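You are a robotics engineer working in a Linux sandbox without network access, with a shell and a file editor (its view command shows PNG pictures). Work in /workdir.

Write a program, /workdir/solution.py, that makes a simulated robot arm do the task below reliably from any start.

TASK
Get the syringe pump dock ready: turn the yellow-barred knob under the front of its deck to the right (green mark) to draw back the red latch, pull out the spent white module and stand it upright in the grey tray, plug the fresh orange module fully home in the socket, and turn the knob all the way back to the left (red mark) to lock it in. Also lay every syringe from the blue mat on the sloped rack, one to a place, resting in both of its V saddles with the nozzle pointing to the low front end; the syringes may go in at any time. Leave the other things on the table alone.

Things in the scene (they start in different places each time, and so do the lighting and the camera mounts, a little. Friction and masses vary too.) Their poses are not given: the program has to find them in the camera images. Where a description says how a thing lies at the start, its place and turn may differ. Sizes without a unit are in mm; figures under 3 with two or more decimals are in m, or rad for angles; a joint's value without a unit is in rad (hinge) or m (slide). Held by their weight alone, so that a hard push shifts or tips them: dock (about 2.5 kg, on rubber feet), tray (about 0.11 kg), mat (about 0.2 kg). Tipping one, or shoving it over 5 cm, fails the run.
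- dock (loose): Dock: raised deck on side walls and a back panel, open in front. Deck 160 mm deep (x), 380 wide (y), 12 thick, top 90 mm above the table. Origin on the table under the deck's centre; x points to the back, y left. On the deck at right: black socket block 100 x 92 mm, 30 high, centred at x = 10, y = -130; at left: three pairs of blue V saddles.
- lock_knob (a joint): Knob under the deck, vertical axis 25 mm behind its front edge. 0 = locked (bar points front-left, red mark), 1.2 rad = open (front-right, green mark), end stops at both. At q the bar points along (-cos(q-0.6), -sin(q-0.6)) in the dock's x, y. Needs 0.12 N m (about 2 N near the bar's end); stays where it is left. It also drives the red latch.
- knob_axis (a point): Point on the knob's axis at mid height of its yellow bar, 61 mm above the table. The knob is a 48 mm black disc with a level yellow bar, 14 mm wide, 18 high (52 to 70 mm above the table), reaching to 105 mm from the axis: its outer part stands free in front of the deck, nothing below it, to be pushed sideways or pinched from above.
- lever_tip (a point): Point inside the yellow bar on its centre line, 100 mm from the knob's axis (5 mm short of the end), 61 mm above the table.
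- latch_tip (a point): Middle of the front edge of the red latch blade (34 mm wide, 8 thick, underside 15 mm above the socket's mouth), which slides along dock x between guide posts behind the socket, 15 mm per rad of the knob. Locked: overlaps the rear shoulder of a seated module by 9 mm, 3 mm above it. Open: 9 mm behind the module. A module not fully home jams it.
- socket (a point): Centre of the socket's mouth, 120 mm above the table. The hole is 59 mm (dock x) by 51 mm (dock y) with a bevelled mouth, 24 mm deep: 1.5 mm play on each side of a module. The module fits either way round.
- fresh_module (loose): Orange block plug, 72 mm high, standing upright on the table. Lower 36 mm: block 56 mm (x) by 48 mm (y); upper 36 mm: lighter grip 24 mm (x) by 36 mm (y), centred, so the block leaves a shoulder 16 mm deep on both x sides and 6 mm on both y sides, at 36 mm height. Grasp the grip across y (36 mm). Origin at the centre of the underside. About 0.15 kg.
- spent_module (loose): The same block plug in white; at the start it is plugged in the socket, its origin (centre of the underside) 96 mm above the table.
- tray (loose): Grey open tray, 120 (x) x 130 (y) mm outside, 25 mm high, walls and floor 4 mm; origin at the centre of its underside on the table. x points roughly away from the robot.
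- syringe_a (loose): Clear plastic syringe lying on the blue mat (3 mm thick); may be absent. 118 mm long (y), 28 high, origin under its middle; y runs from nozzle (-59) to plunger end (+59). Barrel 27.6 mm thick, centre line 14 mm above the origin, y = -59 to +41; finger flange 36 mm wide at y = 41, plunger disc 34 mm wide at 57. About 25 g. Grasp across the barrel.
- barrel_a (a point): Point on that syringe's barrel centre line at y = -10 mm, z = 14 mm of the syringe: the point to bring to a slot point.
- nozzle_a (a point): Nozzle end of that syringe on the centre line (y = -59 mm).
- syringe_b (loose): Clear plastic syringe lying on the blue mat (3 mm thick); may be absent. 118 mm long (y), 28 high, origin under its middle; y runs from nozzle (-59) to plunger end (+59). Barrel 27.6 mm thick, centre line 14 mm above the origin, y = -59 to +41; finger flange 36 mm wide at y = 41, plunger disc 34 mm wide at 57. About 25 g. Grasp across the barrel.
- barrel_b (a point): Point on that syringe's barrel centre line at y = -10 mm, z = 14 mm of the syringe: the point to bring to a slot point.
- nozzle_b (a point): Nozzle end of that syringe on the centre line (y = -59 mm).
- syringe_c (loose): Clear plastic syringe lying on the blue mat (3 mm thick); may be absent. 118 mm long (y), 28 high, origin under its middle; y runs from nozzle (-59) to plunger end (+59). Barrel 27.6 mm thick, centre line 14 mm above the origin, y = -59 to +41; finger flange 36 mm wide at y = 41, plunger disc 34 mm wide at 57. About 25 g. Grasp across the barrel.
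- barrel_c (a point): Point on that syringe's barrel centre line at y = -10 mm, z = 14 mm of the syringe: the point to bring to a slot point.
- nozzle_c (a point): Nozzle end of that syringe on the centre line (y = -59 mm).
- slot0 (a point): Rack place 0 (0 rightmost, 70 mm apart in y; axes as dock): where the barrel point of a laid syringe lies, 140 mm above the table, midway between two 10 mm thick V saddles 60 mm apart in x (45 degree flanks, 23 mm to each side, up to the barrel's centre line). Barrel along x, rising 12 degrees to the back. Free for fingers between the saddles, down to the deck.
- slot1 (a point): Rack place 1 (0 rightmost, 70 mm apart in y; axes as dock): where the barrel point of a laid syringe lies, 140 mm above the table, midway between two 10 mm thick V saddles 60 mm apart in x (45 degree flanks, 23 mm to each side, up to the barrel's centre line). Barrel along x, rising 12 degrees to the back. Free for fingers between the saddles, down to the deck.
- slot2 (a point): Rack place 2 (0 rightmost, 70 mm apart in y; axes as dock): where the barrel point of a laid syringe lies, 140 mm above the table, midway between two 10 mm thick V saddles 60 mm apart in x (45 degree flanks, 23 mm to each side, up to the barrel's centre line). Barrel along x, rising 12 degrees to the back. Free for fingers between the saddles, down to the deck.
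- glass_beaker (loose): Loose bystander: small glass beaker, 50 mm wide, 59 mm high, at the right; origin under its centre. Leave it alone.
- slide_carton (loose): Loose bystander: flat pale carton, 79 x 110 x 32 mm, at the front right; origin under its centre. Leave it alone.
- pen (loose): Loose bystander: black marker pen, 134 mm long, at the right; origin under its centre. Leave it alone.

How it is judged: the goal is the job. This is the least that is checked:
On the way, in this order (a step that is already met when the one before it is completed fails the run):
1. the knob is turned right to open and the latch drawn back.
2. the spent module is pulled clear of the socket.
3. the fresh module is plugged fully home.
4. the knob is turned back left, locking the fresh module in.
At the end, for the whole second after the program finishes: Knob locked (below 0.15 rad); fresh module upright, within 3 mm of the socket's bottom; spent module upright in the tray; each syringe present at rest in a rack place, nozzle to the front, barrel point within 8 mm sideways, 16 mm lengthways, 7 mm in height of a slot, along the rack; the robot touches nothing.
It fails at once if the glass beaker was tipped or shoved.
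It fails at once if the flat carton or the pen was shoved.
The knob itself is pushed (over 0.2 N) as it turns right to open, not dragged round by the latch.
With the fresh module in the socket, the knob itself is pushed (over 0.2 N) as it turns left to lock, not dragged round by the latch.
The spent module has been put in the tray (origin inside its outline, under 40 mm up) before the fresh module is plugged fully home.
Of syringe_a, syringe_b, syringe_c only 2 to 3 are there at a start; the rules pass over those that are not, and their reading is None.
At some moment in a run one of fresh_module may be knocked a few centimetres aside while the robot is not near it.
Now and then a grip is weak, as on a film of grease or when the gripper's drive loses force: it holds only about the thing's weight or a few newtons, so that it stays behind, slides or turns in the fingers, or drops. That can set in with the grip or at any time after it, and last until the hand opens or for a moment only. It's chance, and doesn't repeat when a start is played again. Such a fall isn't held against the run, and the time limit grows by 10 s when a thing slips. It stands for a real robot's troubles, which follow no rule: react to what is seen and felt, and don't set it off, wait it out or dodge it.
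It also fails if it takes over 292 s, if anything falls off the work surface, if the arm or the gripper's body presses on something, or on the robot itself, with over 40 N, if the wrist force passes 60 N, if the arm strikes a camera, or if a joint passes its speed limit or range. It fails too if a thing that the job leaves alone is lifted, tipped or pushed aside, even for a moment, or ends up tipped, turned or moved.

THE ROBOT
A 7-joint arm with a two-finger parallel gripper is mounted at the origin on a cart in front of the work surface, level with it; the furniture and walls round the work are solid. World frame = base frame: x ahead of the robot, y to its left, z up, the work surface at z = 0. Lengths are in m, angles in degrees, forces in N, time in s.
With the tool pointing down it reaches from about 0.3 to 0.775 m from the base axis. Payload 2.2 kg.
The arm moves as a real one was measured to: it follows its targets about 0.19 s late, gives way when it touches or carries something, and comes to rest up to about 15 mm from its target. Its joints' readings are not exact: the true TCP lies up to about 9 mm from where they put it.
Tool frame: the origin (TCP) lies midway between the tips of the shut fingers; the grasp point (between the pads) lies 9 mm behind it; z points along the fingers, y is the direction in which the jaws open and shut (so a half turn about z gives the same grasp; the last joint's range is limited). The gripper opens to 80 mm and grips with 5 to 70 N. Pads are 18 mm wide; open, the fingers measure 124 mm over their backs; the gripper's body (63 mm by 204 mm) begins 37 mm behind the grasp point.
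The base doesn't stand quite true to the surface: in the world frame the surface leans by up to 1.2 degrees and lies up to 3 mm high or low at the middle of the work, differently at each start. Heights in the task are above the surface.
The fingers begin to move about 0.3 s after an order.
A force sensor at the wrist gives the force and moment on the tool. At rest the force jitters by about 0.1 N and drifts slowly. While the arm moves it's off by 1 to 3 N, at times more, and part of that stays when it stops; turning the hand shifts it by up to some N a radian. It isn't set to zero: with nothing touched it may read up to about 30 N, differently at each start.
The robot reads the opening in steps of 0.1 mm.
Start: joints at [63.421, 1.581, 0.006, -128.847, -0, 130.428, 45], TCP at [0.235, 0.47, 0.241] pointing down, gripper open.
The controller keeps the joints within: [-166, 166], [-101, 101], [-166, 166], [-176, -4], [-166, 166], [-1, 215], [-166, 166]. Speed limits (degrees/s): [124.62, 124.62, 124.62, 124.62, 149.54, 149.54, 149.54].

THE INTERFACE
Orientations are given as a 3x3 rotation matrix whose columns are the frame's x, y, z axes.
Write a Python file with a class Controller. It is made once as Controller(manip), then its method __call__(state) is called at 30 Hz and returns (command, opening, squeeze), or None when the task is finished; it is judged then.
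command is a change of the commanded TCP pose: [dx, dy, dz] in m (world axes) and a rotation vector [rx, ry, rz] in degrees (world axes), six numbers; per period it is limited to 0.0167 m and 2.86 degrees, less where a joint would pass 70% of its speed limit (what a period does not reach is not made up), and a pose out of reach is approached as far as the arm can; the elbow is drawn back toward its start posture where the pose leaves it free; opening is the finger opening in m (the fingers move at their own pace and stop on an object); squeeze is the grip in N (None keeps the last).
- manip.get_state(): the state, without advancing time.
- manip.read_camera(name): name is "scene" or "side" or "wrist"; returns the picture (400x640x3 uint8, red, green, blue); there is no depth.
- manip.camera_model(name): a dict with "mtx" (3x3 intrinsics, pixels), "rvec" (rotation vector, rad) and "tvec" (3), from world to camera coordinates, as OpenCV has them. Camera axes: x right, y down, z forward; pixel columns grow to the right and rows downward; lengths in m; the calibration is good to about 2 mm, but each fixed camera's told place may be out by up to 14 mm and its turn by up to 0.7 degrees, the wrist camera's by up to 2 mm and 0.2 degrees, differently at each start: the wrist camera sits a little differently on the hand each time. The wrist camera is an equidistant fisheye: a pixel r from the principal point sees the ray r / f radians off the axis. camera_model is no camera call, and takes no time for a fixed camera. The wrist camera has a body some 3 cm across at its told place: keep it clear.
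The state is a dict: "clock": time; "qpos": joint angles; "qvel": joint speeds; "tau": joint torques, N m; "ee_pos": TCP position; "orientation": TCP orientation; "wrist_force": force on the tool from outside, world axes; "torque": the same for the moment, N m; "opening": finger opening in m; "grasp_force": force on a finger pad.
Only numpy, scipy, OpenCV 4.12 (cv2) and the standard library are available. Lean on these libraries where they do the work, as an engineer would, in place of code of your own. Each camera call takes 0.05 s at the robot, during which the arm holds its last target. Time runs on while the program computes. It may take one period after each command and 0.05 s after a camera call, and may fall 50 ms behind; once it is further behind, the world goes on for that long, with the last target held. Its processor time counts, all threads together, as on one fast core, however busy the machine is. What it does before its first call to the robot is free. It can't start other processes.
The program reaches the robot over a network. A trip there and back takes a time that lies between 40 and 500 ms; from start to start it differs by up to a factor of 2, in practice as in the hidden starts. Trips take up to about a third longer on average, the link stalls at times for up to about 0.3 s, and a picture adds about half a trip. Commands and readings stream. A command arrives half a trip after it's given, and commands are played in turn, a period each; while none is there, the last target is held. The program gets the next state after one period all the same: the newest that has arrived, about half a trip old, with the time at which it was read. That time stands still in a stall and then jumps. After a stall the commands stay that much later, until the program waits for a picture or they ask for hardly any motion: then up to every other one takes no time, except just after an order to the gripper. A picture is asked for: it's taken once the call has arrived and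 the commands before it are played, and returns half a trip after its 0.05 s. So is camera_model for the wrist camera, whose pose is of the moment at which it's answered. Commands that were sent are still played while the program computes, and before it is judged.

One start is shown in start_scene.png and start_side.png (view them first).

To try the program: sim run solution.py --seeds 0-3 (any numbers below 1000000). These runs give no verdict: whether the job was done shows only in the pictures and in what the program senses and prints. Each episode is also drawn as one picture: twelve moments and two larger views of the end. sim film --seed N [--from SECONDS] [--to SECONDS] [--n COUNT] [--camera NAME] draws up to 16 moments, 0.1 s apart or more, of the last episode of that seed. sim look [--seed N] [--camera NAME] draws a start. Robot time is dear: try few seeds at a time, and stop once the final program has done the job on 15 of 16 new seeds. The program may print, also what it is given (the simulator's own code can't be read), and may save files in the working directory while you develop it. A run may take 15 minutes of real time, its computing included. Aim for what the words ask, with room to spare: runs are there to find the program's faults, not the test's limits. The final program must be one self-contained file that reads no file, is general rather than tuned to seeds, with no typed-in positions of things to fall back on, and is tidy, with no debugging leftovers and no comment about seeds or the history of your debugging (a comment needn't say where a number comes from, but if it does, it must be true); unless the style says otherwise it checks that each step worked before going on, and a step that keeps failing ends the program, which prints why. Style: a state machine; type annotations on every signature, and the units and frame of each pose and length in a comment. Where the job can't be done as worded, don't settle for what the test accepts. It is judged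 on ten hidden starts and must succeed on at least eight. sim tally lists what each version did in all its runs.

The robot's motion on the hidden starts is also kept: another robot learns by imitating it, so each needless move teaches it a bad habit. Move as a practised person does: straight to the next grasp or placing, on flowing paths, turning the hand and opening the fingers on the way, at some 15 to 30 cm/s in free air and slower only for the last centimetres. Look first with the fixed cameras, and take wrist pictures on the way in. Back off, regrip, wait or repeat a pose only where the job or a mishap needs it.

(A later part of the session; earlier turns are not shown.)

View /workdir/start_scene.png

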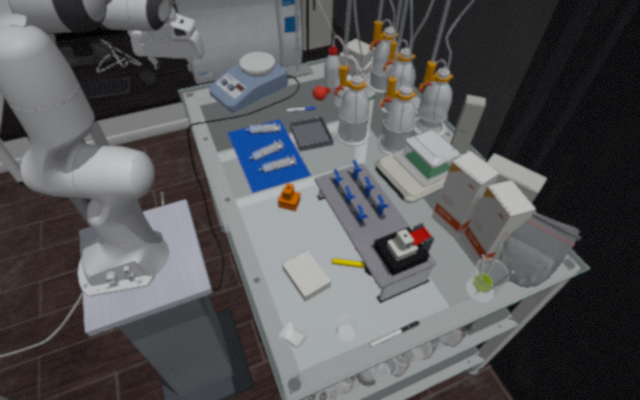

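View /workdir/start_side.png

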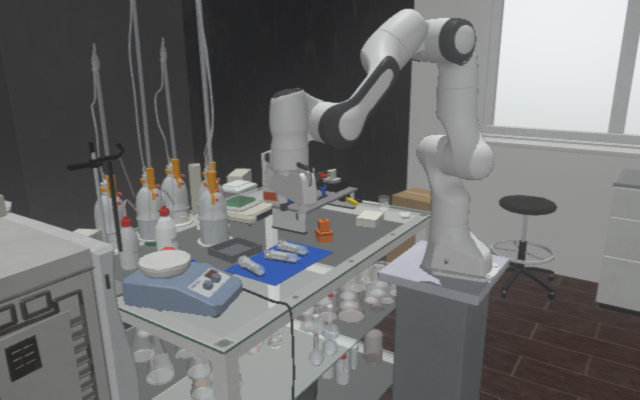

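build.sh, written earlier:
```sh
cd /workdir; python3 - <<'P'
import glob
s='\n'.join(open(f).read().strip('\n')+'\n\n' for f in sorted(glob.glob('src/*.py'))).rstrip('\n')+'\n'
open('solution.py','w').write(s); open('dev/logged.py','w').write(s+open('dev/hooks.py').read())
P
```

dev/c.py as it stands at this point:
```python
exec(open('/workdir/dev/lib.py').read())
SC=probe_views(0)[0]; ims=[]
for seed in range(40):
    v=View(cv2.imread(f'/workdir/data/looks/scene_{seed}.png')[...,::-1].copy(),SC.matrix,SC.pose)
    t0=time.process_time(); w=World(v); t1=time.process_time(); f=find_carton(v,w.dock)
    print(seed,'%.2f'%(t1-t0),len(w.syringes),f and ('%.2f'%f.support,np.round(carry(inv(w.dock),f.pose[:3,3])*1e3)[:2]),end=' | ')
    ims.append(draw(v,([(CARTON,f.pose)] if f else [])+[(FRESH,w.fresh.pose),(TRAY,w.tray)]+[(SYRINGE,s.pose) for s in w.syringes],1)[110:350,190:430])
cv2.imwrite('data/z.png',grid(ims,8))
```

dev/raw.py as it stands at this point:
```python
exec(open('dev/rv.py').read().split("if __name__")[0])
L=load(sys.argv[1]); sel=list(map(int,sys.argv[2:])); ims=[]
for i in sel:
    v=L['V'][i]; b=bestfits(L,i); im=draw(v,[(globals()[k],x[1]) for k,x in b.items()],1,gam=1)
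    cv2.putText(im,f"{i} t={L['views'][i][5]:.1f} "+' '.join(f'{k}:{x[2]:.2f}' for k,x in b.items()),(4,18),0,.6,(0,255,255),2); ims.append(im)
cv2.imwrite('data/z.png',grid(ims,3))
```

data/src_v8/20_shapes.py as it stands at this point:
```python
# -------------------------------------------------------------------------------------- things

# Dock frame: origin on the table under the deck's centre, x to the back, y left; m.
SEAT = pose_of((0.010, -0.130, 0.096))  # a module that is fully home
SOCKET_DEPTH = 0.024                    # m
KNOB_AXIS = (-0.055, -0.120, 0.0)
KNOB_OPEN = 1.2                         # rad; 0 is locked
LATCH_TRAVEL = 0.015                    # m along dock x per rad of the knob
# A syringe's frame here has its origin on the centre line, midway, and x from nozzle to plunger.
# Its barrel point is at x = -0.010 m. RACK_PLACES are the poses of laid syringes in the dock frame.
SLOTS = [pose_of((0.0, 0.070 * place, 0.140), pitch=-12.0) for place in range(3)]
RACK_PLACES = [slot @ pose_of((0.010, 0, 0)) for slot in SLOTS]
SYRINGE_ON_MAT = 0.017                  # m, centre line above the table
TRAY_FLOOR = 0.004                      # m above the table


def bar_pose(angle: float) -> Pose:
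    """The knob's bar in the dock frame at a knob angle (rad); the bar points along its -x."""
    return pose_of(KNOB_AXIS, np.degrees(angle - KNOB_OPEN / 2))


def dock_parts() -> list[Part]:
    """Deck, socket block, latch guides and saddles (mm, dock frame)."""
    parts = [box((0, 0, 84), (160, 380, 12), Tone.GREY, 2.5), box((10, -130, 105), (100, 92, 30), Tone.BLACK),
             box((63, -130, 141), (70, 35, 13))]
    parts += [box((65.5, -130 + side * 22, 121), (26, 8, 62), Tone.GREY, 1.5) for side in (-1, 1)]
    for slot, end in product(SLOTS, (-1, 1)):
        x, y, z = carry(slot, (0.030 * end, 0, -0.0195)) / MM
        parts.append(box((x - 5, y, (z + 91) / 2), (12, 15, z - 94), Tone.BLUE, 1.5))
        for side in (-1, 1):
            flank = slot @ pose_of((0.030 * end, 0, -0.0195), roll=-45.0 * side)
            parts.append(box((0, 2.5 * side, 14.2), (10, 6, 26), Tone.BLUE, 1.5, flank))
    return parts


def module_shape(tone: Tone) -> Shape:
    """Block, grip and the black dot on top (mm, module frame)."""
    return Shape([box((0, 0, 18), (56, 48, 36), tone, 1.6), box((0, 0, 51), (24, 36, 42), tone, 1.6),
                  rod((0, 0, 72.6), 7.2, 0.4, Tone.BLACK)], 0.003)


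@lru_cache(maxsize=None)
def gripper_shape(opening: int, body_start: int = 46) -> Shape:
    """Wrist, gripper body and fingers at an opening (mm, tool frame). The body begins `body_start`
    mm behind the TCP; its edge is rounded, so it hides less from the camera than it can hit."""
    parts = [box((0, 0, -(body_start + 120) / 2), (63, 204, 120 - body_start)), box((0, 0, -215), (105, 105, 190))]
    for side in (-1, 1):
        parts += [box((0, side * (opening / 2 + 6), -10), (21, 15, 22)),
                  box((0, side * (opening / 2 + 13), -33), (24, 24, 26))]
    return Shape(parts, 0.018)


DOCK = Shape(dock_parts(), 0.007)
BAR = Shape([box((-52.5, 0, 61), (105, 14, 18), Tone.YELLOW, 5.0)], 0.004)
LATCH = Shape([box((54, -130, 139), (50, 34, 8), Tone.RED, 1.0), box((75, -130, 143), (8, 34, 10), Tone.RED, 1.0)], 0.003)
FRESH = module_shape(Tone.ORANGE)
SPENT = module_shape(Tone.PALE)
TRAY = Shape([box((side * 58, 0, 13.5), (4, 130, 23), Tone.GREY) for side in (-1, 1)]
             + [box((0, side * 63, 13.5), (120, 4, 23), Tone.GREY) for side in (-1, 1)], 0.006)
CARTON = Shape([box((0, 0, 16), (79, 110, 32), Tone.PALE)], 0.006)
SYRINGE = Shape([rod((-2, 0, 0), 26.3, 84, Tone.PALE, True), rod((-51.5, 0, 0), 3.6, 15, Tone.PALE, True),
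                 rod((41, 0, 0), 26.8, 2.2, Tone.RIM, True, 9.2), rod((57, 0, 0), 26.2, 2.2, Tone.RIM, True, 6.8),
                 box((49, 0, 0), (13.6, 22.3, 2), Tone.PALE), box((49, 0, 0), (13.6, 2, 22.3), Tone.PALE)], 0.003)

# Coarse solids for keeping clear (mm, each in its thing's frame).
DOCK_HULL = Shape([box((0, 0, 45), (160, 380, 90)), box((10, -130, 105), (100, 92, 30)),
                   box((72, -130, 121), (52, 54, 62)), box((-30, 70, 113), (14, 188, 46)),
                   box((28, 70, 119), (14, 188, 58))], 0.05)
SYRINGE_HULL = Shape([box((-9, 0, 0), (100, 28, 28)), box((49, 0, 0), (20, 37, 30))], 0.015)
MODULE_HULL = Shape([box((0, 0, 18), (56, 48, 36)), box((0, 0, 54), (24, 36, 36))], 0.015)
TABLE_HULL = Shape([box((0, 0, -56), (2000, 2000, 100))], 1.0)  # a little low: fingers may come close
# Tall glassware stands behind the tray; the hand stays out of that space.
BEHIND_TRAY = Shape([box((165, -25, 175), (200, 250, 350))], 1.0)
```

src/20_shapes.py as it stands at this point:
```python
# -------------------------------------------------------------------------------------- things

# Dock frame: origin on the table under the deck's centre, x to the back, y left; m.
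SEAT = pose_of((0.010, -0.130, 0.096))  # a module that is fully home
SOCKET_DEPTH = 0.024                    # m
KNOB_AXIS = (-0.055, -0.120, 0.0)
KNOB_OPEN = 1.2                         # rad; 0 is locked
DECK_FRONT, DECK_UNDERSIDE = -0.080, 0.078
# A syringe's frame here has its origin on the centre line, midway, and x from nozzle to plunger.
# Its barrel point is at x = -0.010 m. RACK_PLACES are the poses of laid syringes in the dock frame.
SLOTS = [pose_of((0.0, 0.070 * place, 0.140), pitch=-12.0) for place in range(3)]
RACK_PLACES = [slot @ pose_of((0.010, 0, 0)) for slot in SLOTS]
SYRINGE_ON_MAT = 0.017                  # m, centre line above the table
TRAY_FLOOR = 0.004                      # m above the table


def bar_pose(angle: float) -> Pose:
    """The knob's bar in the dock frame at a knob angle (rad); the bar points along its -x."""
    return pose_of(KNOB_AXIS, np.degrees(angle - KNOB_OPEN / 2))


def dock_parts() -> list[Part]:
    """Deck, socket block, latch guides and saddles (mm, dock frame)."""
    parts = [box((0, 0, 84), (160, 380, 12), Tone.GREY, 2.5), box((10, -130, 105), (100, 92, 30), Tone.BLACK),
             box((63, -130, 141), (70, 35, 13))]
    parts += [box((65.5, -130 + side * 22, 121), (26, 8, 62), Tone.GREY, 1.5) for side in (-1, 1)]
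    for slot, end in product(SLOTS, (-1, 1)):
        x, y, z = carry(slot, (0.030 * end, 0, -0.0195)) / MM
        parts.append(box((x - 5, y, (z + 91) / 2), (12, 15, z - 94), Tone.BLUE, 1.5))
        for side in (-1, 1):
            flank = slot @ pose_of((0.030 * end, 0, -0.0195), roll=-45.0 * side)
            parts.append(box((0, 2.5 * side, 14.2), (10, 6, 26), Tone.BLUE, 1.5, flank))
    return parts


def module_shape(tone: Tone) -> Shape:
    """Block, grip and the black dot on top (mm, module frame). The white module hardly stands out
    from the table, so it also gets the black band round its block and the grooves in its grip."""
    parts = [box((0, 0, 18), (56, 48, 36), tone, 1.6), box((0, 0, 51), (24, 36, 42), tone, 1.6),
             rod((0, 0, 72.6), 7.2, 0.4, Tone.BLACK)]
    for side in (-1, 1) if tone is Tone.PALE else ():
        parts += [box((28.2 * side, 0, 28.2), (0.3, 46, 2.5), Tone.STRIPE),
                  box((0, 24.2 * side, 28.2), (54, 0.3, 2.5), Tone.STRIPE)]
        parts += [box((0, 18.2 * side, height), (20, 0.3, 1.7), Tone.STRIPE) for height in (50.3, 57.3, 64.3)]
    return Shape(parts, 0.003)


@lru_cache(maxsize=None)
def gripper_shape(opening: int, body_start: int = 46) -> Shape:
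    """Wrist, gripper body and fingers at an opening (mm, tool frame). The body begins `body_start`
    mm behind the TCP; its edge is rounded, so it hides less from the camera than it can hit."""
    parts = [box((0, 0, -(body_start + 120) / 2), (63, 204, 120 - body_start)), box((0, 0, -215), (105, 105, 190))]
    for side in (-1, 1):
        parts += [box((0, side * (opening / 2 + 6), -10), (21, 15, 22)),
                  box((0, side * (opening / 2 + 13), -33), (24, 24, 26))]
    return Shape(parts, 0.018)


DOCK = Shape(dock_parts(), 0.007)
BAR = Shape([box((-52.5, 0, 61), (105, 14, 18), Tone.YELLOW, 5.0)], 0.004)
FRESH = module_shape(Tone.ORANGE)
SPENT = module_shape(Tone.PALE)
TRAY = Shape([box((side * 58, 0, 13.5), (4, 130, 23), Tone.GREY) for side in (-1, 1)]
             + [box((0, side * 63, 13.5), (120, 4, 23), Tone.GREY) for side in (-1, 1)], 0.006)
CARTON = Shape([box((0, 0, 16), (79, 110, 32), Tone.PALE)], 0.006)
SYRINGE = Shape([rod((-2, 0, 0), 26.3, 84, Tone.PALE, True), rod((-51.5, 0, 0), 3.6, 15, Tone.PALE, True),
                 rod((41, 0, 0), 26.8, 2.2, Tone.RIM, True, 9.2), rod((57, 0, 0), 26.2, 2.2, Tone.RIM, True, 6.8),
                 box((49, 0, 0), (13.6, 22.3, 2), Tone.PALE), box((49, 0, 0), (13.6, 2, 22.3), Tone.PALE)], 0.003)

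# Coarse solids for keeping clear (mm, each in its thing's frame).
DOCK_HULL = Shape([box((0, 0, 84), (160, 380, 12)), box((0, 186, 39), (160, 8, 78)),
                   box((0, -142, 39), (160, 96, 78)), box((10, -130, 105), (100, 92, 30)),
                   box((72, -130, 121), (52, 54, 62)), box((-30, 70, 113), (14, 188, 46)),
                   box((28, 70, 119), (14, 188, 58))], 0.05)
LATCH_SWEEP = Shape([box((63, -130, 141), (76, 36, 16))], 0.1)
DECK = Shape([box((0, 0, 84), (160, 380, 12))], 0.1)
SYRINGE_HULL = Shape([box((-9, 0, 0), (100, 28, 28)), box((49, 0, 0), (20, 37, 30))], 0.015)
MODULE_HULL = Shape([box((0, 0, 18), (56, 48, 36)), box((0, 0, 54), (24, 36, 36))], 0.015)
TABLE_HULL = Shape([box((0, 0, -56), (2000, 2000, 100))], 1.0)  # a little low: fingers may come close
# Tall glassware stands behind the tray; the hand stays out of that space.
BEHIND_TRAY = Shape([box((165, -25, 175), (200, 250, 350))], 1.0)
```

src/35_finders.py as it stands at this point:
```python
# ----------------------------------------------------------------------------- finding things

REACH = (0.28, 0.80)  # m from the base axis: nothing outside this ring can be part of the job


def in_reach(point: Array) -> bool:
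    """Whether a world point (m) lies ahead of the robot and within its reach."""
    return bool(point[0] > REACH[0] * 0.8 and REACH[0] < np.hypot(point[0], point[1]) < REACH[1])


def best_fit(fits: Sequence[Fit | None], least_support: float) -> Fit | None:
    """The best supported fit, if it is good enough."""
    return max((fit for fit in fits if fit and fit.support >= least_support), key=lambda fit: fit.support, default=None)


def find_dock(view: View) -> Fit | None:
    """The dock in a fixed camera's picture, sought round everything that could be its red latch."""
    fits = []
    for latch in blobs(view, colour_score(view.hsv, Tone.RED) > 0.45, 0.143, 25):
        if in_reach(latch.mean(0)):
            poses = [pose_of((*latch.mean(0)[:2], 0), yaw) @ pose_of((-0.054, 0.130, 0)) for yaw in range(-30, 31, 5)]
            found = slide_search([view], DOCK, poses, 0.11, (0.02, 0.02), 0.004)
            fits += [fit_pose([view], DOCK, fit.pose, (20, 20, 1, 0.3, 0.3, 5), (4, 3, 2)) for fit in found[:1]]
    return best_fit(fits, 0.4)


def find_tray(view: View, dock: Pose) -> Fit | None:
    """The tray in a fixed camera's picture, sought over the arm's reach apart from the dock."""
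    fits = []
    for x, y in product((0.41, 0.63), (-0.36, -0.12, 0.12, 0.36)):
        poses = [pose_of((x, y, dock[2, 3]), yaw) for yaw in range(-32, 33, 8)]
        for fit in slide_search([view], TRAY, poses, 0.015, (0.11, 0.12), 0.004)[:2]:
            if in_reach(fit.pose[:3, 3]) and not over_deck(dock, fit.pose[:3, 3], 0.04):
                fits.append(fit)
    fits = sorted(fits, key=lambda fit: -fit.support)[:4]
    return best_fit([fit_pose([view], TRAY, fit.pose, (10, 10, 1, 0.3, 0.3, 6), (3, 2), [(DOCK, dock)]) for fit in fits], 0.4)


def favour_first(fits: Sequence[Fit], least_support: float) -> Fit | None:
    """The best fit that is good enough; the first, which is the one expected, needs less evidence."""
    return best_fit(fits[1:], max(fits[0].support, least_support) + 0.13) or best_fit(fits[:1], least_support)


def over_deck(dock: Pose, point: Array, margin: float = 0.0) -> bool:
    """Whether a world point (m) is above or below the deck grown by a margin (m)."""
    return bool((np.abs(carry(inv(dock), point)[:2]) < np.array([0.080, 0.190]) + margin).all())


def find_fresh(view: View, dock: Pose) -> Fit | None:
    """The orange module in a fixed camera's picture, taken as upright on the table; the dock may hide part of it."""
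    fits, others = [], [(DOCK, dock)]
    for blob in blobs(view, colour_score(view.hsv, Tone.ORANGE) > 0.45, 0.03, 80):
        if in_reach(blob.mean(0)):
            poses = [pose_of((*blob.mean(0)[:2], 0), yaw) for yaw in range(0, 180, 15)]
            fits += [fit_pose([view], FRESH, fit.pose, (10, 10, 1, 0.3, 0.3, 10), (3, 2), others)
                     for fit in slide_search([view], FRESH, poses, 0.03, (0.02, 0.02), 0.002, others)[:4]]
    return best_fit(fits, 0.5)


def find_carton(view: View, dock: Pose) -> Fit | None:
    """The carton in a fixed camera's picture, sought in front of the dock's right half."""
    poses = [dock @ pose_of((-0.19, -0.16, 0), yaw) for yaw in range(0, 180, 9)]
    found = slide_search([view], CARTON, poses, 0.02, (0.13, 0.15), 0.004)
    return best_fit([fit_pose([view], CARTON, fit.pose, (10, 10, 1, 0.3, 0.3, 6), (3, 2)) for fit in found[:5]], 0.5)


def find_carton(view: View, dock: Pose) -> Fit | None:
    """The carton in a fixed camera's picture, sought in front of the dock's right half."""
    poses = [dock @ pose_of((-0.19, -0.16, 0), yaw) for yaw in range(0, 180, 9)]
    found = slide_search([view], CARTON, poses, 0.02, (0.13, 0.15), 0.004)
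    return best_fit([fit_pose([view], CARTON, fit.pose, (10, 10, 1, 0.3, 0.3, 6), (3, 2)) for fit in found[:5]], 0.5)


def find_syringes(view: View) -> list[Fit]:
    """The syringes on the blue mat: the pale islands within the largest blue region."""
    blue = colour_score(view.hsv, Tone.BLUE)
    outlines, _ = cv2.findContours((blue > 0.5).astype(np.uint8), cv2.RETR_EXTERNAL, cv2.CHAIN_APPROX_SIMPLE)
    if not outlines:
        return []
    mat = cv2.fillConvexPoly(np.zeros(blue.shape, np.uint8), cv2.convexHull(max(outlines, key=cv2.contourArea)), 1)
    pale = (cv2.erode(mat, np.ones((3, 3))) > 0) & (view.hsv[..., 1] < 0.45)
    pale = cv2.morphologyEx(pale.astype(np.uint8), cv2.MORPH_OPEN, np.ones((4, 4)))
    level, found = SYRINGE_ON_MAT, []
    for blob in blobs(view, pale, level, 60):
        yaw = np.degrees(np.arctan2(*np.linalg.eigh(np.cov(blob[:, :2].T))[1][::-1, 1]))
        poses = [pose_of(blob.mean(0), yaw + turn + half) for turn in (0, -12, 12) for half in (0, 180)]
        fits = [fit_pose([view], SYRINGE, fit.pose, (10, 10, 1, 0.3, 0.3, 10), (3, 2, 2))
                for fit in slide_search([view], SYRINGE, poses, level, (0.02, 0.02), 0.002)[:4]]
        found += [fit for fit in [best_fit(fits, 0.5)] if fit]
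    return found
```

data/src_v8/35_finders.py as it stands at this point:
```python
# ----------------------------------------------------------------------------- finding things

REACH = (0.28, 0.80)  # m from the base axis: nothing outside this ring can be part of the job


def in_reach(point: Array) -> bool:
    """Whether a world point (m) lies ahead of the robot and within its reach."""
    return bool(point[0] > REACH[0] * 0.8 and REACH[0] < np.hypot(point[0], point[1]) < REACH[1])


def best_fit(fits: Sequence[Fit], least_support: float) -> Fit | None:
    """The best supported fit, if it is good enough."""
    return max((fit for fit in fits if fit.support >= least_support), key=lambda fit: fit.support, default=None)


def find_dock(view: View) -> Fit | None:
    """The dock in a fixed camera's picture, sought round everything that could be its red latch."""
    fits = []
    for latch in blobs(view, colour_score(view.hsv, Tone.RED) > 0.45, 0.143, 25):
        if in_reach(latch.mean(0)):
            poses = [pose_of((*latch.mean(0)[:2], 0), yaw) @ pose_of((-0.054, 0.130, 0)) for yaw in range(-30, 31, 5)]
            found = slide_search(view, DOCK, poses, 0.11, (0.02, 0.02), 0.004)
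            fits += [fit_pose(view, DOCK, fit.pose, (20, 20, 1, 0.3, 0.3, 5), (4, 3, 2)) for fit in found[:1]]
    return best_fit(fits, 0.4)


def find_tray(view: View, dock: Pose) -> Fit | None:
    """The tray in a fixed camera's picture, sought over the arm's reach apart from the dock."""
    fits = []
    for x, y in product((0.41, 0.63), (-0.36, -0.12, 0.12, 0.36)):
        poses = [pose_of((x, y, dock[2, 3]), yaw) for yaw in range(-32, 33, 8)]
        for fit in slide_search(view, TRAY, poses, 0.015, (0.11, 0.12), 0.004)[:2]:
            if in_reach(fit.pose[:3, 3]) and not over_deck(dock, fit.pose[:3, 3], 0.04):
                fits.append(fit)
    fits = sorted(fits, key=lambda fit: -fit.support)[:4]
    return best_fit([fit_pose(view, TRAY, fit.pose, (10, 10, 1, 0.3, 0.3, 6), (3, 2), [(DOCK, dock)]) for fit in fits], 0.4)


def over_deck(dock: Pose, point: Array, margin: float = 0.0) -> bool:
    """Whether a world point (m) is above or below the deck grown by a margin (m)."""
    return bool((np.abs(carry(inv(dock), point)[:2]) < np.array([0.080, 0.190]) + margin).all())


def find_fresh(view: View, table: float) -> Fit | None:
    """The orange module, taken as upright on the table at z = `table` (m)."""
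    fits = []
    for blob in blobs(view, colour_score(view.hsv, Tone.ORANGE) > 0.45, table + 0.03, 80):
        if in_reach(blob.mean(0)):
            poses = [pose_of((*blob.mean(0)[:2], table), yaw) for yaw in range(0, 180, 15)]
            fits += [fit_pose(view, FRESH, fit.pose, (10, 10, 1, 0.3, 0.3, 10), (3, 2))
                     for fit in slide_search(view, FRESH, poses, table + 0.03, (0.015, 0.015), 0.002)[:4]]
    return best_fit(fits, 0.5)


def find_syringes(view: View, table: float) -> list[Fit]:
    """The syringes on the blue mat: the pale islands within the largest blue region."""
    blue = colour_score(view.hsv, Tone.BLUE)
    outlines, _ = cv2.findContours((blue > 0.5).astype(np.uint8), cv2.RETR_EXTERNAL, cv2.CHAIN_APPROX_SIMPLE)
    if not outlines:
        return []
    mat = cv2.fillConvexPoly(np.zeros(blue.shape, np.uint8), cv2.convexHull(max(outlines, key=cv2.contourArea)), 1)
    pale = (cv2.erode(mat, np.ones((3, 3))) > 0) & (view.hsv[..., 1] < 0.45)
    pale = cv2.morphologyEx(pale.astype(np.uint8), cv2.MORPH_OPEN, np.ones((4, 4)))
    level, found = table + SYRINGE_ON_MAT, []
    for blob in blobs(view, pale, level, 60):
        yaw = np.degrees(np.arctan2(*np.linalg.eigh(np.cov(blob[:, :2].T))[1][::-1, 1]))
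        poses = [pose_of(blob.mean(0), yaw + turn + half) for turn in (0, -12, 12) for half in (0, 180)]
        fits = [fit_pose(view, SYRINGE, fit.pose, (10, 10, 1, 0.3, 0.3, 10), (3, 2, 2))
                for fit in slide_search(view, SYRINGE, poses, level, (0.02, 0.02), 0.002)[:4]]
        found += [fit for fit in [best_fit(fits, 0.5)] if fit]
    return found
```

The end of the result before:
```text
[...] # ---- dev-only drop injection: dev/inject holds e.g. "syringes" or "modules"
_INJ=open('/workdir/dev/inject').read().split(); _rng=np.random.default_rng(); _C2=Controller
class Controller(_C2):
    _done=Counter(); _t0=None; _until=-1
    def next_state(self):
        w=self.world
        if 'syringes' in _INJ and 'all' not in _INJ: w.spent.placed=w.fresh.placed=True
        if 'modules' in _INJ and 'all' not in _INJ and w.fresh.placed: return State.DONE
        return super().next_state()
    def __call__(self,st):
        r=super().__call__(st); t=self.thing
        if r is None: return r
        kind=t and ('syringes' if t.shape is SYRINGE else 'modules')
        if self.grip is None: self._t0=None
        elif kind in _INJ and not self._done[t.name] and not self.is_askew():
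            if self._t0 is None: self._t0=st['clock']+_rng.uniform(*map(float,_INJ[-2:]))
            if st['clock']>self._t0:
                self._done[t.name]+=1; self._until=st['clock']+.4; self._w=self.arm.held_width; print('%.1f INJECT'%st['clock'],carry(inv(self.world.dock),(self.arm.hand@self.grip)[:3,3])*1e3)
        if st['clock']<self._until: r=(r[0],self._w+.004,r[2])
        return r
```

```bash
cd /workdir && echo "none 0 0" > dev/inject && sh build.sh && cat dev/lib.py | head -40 && cat > dev/c2.py <<'E'
exec(open('/workdir/dev/lib.py').read())
import pickle,os
SC=probe_views(0)[0]; ims=[]
if os.path.exists('data/docks.pkl'): docks=pickle.load(open('data/docks.pkl','rb'))
else:
    docks=[find_dock(View(cv2.imread(f'/workdir/data/looks/scene_{s}.png')[...,::-1].copy(),SC.matrix,SC.pose)).pose for s in range(40)]; pickle.dump(docks,open('data/docks.pkl','wb'))
C=Shape([box((0, 0, 16), (79, 110, 32), Tone.GREY)], 0.006)
for seed in range(40):
    v=View(cv2.imread(f'/workdir/data/looks/scene_{seed}.png')[...,::-1].copy(),SC.matrix,SC.pose); dock=docks[seed]
    t0=time.process_time()
    soft=cv2.GaussianBlur(v.image.astype(np.float32),(0,0),0.8); base=cv2.GaussianBlur(soft,(0,0),12)
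    w=replace(v,image=np.clip(base+3*(soft-base),0,255).astype(np.uint8))
    poses=[dock@pose_of((-0.225,-0.07,0),yaw) for yaw in range(0,180,9)]
    found=slide_search([w],C,poses,0.02,(0.08,0.10),0.004)
    f=best_fit([fit_pose([w],C,fit.pose,(10,10,1,0.3,0.3,6),(3,2)) for fit in found[:5]],0.0)
    print(seed,'%.2f'%(time.process_time()-t0),f and ('%.2f %.2f'%(found[0].support,f.support),np.round(carry(inv(dock),f.pose[:3,3])*1e3)[:2],round(heading(f.pose))),end=' | ')
    c=v.project(carry(dock,(-0.225,-0.07,0))).astype(int)
    ims.append(draw(v,[(C,f.pose)] if f else [],2)[2*c[1]-90:2*c[1]+90,2*c[0]-110:2*c[0]+110])
cv2.imwrite('data/z.png',grid(ims,8))
E
OMP_NUM_THREADS=1 python3 dev/c2.py
```

```text
import glob,pickle,sys,time
exec(''.join(open(f).read() for f in sorted(glob.glob('/workdir/src/[0-6]*.py'))))
np.set_printoptions(precision=2,suppress=True,linewidth=200)
def cam_pose(cm):
    T=np.eye(4);T[:3,:3]=cv2.Rodrigues(cm['rvec'])[0];T[:3,3]=cm['tvec'];return inv(T)
def probe_views(k):
    out=[]
    for p in pickle.load(open(f'/workdir/data/p1_{k}.pkl','rb'))['pics']:
        H=None
        if p['cam']=='wrist':
            H=np.eye(4);H[:3,:3]=p['e']['orientation'];H[:3,3]=p['e']['ee_pos']
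        out.append(View(p['im'],p['cm']['mtx'],cam_pose(p['cm']),H,p['e']['opening']))
    return out
def fmt(T): return f"{T[:3,3]*1e3} {Rotation.from_matrix(T[:3,:3]).as_euler('ZYX',degrees=True)}"
def draw(view,items,s=2,crop=None,gam=.75):
    im=cv2.resize((255*(view.image[...,::-1]/255.)**gam).astype(np.uint8),None,fx=s,fy=s,interpolation=cv2.INTER_CUBIC)
    allp=[]
    for it in items:
        sh,T=it[:2]
        p=contour(view,sh,T,it[2] if len(it)>2 else ())[0]
        uv=(view.project(carry(T,p))+.5)*s-.5; allp.append(uv)
        for u in uv: cv2.circle(im,tuple(np.round(u*8).astype(int)),9,(0,255,0),-1,cv2.LINE_AA,3)
    if crop:
        a=np.vstack(allp); c=(a.min(0)+a.max(0))/2 if len(a) else np.array([320.,200])*s
        return cv2.getRectSubPix(im,crop,tuple(np.round(c)))
    return im
def grid(ims,n):
    ims=list(ims);ims+=[ims[0]*0]*(-len(ims)%n)
    return np.vstack([np.hstack(ims[i:i+n]) for i in range(0,len(ims),n)])
def ortho(view,T,xr,yr,z,res=.25):
    Y,X=np.meshgrid(np.arange(yr[1],yr[0],-res),np.arange(xr[1],xr[0],-res))
    im=sample((255*(view.image[...,::-1]/255.)**.7).astype(np.uint8),view.project(carry(T,np.stack([X,Y,0*X+z],-1)*MM)))
    for x in range(int(np.ceil(xr[0]/20))*20,xr[1],20):
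        r=int((xr[1]-x)/res);im[r:r+1,::4]=(0,255,255);cv2.putText(im,str(x),(0,r),0,.4,(0,255,255))
    for y in range(int(np.ceil(yr[0]/20))*20,yr[1],20):
        c=int((yr[1]-y)/res);im[::4,c:c+1]=(0,255,255);cv2.putText(im,str(y),(c,12),0,.4,(0,255,255))
    return im
0 0.07 ('0.79 0.99', array([-282.,  -76.]), 13) | 1 0.08 ('0.93 0.97', array([-196.,  -53.]), -176) | 2 0.07 ('0.92 0.97', array([-214.,  -75.]), -5) | 3 0.07 ('0.85 0.96', array([-238.,  -59.]), 19) | 4 0.07 ('0.97 0.96', array([-237.,  -22.]), 26) | 5 0.07 ('1.00 0.96', array([-199., -135.]), 47) | 6 0.08 ('0.98 0.97', array([-248., -110.]), 21) | 7 0.07 ('0.98 0.96', array([-171., -134.]), 7) | 8 0.07 ('0.98 0.97', array([-251.,  -85.]), 37) | 9 0.08 ('0.98 0.96', array([-281.,  -28.]), 15) | 10 0.08 ('0.93 0.94', array([-252.,  -53.]), 4) | 11 0.08 ('0.88 1.00', array([-195., -114.]), 19) | 12 0.08 ('0.99 0.96', array([-237., -133.]), 19) | 13 0.08 ('0.86 0.97', array([-258., -145.]), 31) | 14 0.08 ('0.84 0.97', array([-289.,  -63.]), 20) | 15 0.08 ('0.99 0.94', array([-236.,   18.]), 10) | 16 0.07 ('0.98 0.96', array([-239.,  -88.]), 36) | 17 0.07 ('0.88 0.99', array([-270.,  -40.]), 19) | 18 0.08 ('0.80 0.76', array([-263.,  -15.]), 26) | 19 0.08 ('0.87 0.97', array([-216., -143.]), 23) | 20 0.07 ('0.86 0.99', array([-212.,  -98.]), 20) | 21 0.07 ('0.98 0.97', array([-254.,  -93.]), 10) | 22 0.08 ('0.99 0.96', array([-252.,  -38.]), 14) | 23 0.06 ('0.82 0.96', array([-257.,  -62.]), 20) | 24 0.06 ('1.00 0.97', array([-241.,  -61.]), 28) | 25 0.04 ('0.87 1.00', array([-189.,  -85.]), 29) | 26 0.04 ('0.98 0.97', array([-266.,  -57.]), 10) | 27 0.04 ('0.99 0.94', array([-238.,  -46.]), 4) | 28 0.04 ('0.99 0.94', array([-229., -120.]), 2) | 29 0.04 ('0.87 0.93', array([-219.,  -81.]), 11) | 30 0.04 ('0.89 0.96', array([-289.,  -76.]), 22) | 31 0.05 ('0.95 0.99', array([-202.,  -10.]), 18) | 32 0.05 ('0.98 0.96', array([-213.,  -62.]), 17) | 33 0.05 ('0.98 0.96', array([-261.,  -98.]), 38) | 34 0.06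 ('0.99 0.75', array([-228., -142.]), 55) | 35 0.06 ('0.97 0.86', array([-250.,  -26.]), 175) | 36 0.06 ('0.99 0.96', array([-216.,  -75.]), 0) | 37 0.04 ('0.95 0.56', array([-193.,  -10.]), 165) | 38 0.04 ('0.99 0.93', array([-230.,   16.]), 56) | 39 0.04 ('0.96 0.97', array([-222.,  -72.]), 23) |
```

View /workdir/data/z.png

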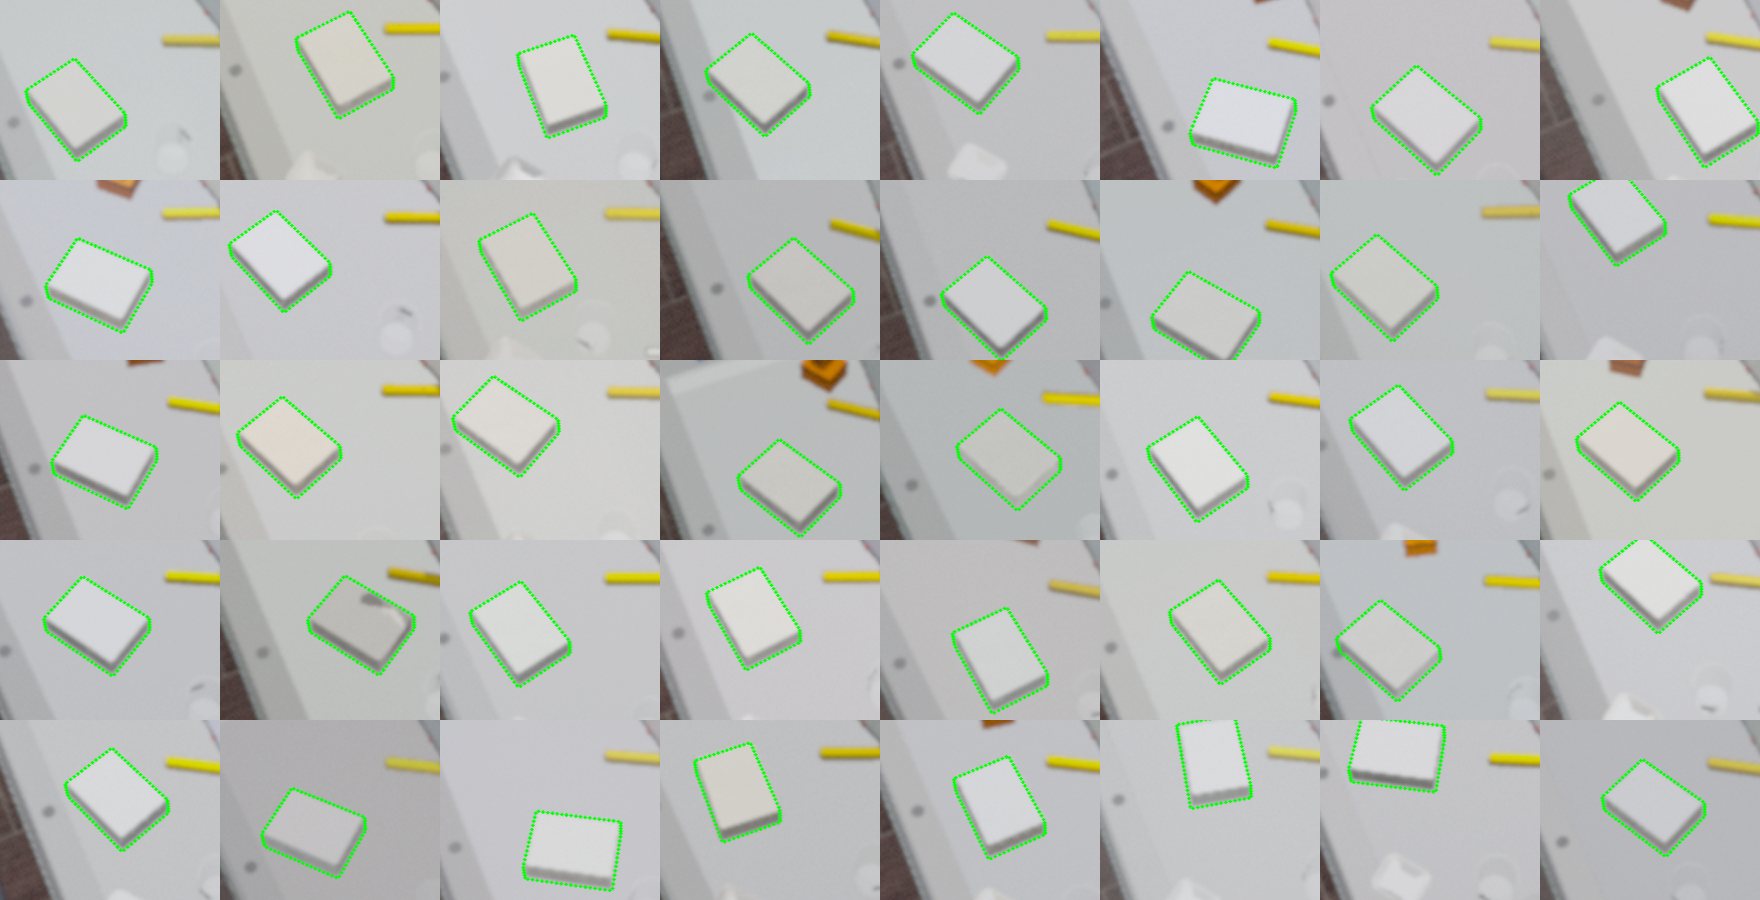

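```bash
cd /workdir && cat dev/edit.py && cat > /tmp/e.py <<'E'
exec(open('/workdir/dev/edit.py').read())
sub('src/20_shapes.py',[
("(79, 110, 32), Tone.PALE)","(79, 110, 32), Tone.GREY)"),
("KNOB_AXIS = (-0.055, -0.120, 0.0)\n","KNOB_AXIS = (-0.055, -0.120, 0.0)       # m, on the table\n"),
("DECK_FRONT, DECK_UNDERSIDE = -0.080, 0.078\n","DECK_FRONT = -0.080                     # m, x of the deck's front edge\nDECK_UNDERSIDE = 0.078                  # m above the table\n"),
("DOCK = Shape(dock_parts(), 0.007)","# Shapes for fitting to pictures (mm, each in its thing's frame; the spacing of edge points is in m).\nDOCK = Shape(dock_parts(), 0.007)"),
])
sub('src/35_finders.py',[
(('def find_carton','def find_syringes'),'''def find_carton(view: View, dock: Pose) -> Fit | None:
    """The carton in a fixed camera's picture, sought in front of the dock's right half. It is about
    as pale as the table, so the picture's local contrast is raised first."""
    soft, base = (cv2.GaussianBlur(view.image, (0, 0), width) for width in (0.8, 8.0))
    view = replace(view, image=cv2.addWeighted(soft, 3.0, base, -2.0, 0.0))
    poses = [dock @ pose_of((-0.225, -0.07, 0), yaw) for yaw in range(0, 180, 9)]
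    found = slide_search([view], CARTON, poses, 0.02, (0.08, 0.10), 0.004)
    return best_fit([fit_pose([view], CARTON, fit.pose, RESTING_LEEWAY, (3, 2)) for fit in found[:5]], 0.55)


'''),
("REACH = (0.28, 0.80)  # m from the base axis: nothing outside this ring can be part of the job\n",
 "REACH = (0.28, 0.80)  # m from the base axis: nothing outside this ring can be part of the job\nRESTING_LEEWAY = (10, 10, 1, 0.3, 0.3, 8)  # mm and degrees, for fitting a thing that rests on the table\n"),
('''    return best_fit([fit_pose([view], TRAY, fit.pose, (10, 10, 1, 0.3, 0.3, 6), (3, 2), [(DOCK, dock)]) for fit in fits], 0.4)''',
 '''    return best_fit([fit_pose([view], TRAY, fit.pose, RESTING_LEEWAY, (3, 2), [(DOCK, dock)]) for fit in fits], 0.4)'''),
("FRESH, fit.pose, (10, 10, 1, 0.3, 0.3, 10)","FRESH, fit.pose, RESTING_LEEWAY"),
("SYRINGE, fit.pose, (10, 10, 1, 0.3, 0.3, 10)","SYRINGE, fit.pose, RESTING_LEEWAY"),
])
E
python3 /tmp/e.py; git -C /workdir status 2>/dev/null | head -3; sed -n '/def find_carton/,/def find_syringes/p' src/35_finders.py; cat dev/kin.py; which pyflakes flake8 mypy pylint ruff; python3 -c "import pyflakes"
```

```text
def sub(p,pairs):
    s=open(p).read()
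    for a,b in pairs:
        if isinstance(a,tuple):
            i=s.index(a[0]); j=s.index(a[1],i) if a[1] else len(s); s=s[:i]+b+s[j:]
        else:
            assert a in s,a; s=s.replace(a,b)
    open(p,'w').write(s)
def find_carton(view: View, dock: Pose) -> Fit | None:
    """The carton in a fixed camera's picture, sought in front of the dock's right half. It is about
    as pale as the table, so the picture's local contrast is raised first."""
    soft, base = (cv2.GaussianBlur(view.image, (0, 0), width) for width in (0.8, 8.0))
    view = replace(view, image=cv2.addWeighted(soft, 3.0, base, -2.0, 0.0))
    poses = [dock @ pose_of((-0.225, -0.07, 0), yaw) for yaw in range(0, 180, 9)]
    found = slide_search([view], CARTON, poses, 0.02, (0.08, 0.10), 0.004)
    return best_fit([fit_pose([view], CARTON, fit.pose, RESTING_LEEWAY, (3, 2)) for fit in found[:5]], 0.55)


def find_syringes(view: View) -> list[Fit]:
"""Kinematic stand-in: perfect tracking, no vision. Checks plans, clearances and joint limits."""
exec(open('/workdir/dev/lib.py').read())
sys.path.insert(0,'/workdir/dev'); import dyn
PV=probe_views(0); SC,WR=PV[0],PV[2]
Q0=np.array([63.421,1.581,0.006,-128.847,0,130.428,45]); LO=np.array([-166,-101,-166,-176,-166,-1,-166]);HI=np.array([166,101,166,-4,166,215,166]);VM=np.array([124.62]*4+[149.54]*3)
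class Fake:
    def __init__(s,seed):
        s.img=cv2.imread(f'/workdir/data/looks/scene_{seed}.png')[...,::-1].copy(); s.q=Q0.copy(); s.t=0; s.H=WR.hand.copy(); s.T=s.H.copy(); s.op=.08; s.F=np.zeros(3)
    def get_state(s): return dict(clock=s.t,qpos=s.q,qvel=np.zeros(7),ee_pos=s.H[:3,3].copy(),orientation=s.H[:3,:3].copy(),wrist_force=s.F,torque=np.zeros(3),opening=s.op)
    def camera_model(s,n):
        v=SC if n=='scene' else WR; T=inv(v.pose); return dict(mtx=v.matrix,rvec=cv2.Rodrigues(T[:3,:3])[0].ravel(),tvec=T[:3,3])
    def read_camera(s,n): s.t+=.18; return s.img
World.see_dock=lambda s,v:None; World.see_tray=lambda s,v:None; World.see=lambda s,v,t,r=0:None
World.calibrate_scene=lambda s,v:None
def _knob(s,v): s.knob=getattr(s,'true_knob',0)
World.see_knob=_knob; Controller.see_grip=lambda s,v:None
_cg=Controller.choose_grasp
def cg(s,t,g,*a):
    r=_cg(s,t,g,*a)
    if s.grip is None: s.width=r[0].width
    return r
Controller.choose_grasp=cg
_fs=find_syringes
def simulate(seed,hook=None,verbose=False):
    m=Fake(seed); c=Controller(m); rows=[]; msgs=[]; st={}
    def rep(t):
        msgs.append((m.t,t)); st['s']=t
        if t=='OPEN_KNOB': c.world.true_knob=1.2
        if t=='LOCK_KNOB': c.world.true_knob=0
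        if t=='INSPECT': m.img=m.img*0
    c.report=rep; c.width=0; hist=deque(maxlen=8)
    while m.t<200:
        t0=time.process_time(); r=c(m.get_state()); dt=time.process_time()-t0
        if r is None: break
        d,op,_=r; m.T[:3,3]+=d[:3]; m.T[:3,:3]=Rotation.from_rotvec(d[3:],degrees=True).as_matrix()@m.T[:3,:3]; hist.append((m.T.copy(),op)); m.H=hist[0][0].copy(); op=hist[0][1]; m.F=np.zeros(3); m.t+=1/30
        floor=c.width if (st['s'].startswith('P') or c.grip is not None) and m.op>=c.width-1e-6 and not st.get('drop') else 0
        m.op=max(floor,m.op+np.clip(op-m.op,-.0033,.0033))
        if c.grip is not None and st['s']!='LAY_SYRINGE':
            P=m.H@c.grip; low=carry(P,c.thing.hull.points)[:,2].min(); f=.096 if st['s']=='PLUG_FRESH' and np.linalg.norm(P[:2,3]-c.world.seat[:2,3])<.02 else -1 if st['s'][:3]=='SET' and c.arm.aim[2]>.1 else .004 if np.linalg.norm(P[:2,3]-c.world.tray[:2,3])<.05 else 0
            if low<f-.001: m.H[2,3]+=f-.001-low; m.F=np.array([0,0,700*(f-.001-low)])
        q=m.q.copy()
        for _ in range(3):
            p,R,J=dyn.fk(q); e=np.r_[m.H[:3,3]-p,Rotation.from_matrix(m.H[:3,:3]@R.T).as_rotvec()]; Ji=np.linalg.pinv(J); q=q+np.degrees(Ji@e)
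        q=q+(np.eye(7)-Ji@J)@((Q0-q)*[0,1,1,1,1,1,0])*.022
        cl=c.clearance(c.probes(aim_for(m.H)[None],m.op,c.grip is not None),c.thing)[0] if int(m.t*30)%3==0 else 1
        rows.append((len(msgs)-1,m.H[2,3],cl,np.minimum(q-LO,HI-q).min(),np.minimum(q-LO,HI-q).argmin()+1,(np.abs(q-m.q)*30/VM).max(),dt,*c.arm.aim[3:]))
        if verbose and rows[-1][5]>.55: print(round(m.t,2),st['s'],(q-m.q)*30/VM,q)
        m.q=q
        if hook: hook(m,c,st)
    R=np.array(rows); out=[]
    for i,(t,n) in enumerate(msgs[:-1]):
        r=R[R[:,0]==i]
        if len(r): out.append((n,msgs[i+1][0]-t,r[:,1].max(),r[:,2].min(),r[:,3].min(),int(r[r[:,3].argmin(),4]),r[:,5].max(),r[:,6].max(),*r[-1,7:]))
        else: out.append((n,0,0,1,99,0,0,0,0,0,0))
    if verbose:
        for o in out: print('  %-14s %4.1fs top %.3f clear %.3f lim %.0f(j%d) v %.2f cpu %.2f  ypr %.0f %.0f %.0f'%o)
    return out,msgs[-1],c
if __name__=='__main__':
    for seed in map(int,sys.argv[1:]):
        out,end,c=simulate(seed,verbose=len(sys.argv)<4)
        print(seed,'%.0f'%end[0],end[1],'top',' '.join('%d'%(o[2]*1e3) for o in out[3:]),'| clr',' '.join('%d'%(o[3]*1e3) for o in out[1:]),'| lim %.0f v %.2f'%(min(o[4] for o in out),max(o[6] for o in out)),'| tilt',[(int(o[9]),int(o[10])) for o in out if o[0][:4]=='PICK' and abs(o[9])+abs(o[10])>4],'tray yaw %.0f'%out[3][8],'plug yaw %.0f'%out[5][8],'cpu %.2f'%max(o[7] for o in out[1:]))
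/bin/pyflakes
which: no flake8 in (/usr/local/sbin:/usr/local/bin:/usr/sbin:/usr/bin:/sbin:/bin)
which: no mypy in (/usr/local/sbin:/usr/local/bin:/usr/sbin:/usr/bin:/sbin:/bin)
which: no pylint in (/usr/local/sbin:/usr/local/bin:/usr/sbin:/usr/bin:/sbin:/bin)
which: no ruff in (/usr/local/sbin:/usr/local/bin:/usr/sbin:/usr/bin:/sbin:/bin)
```

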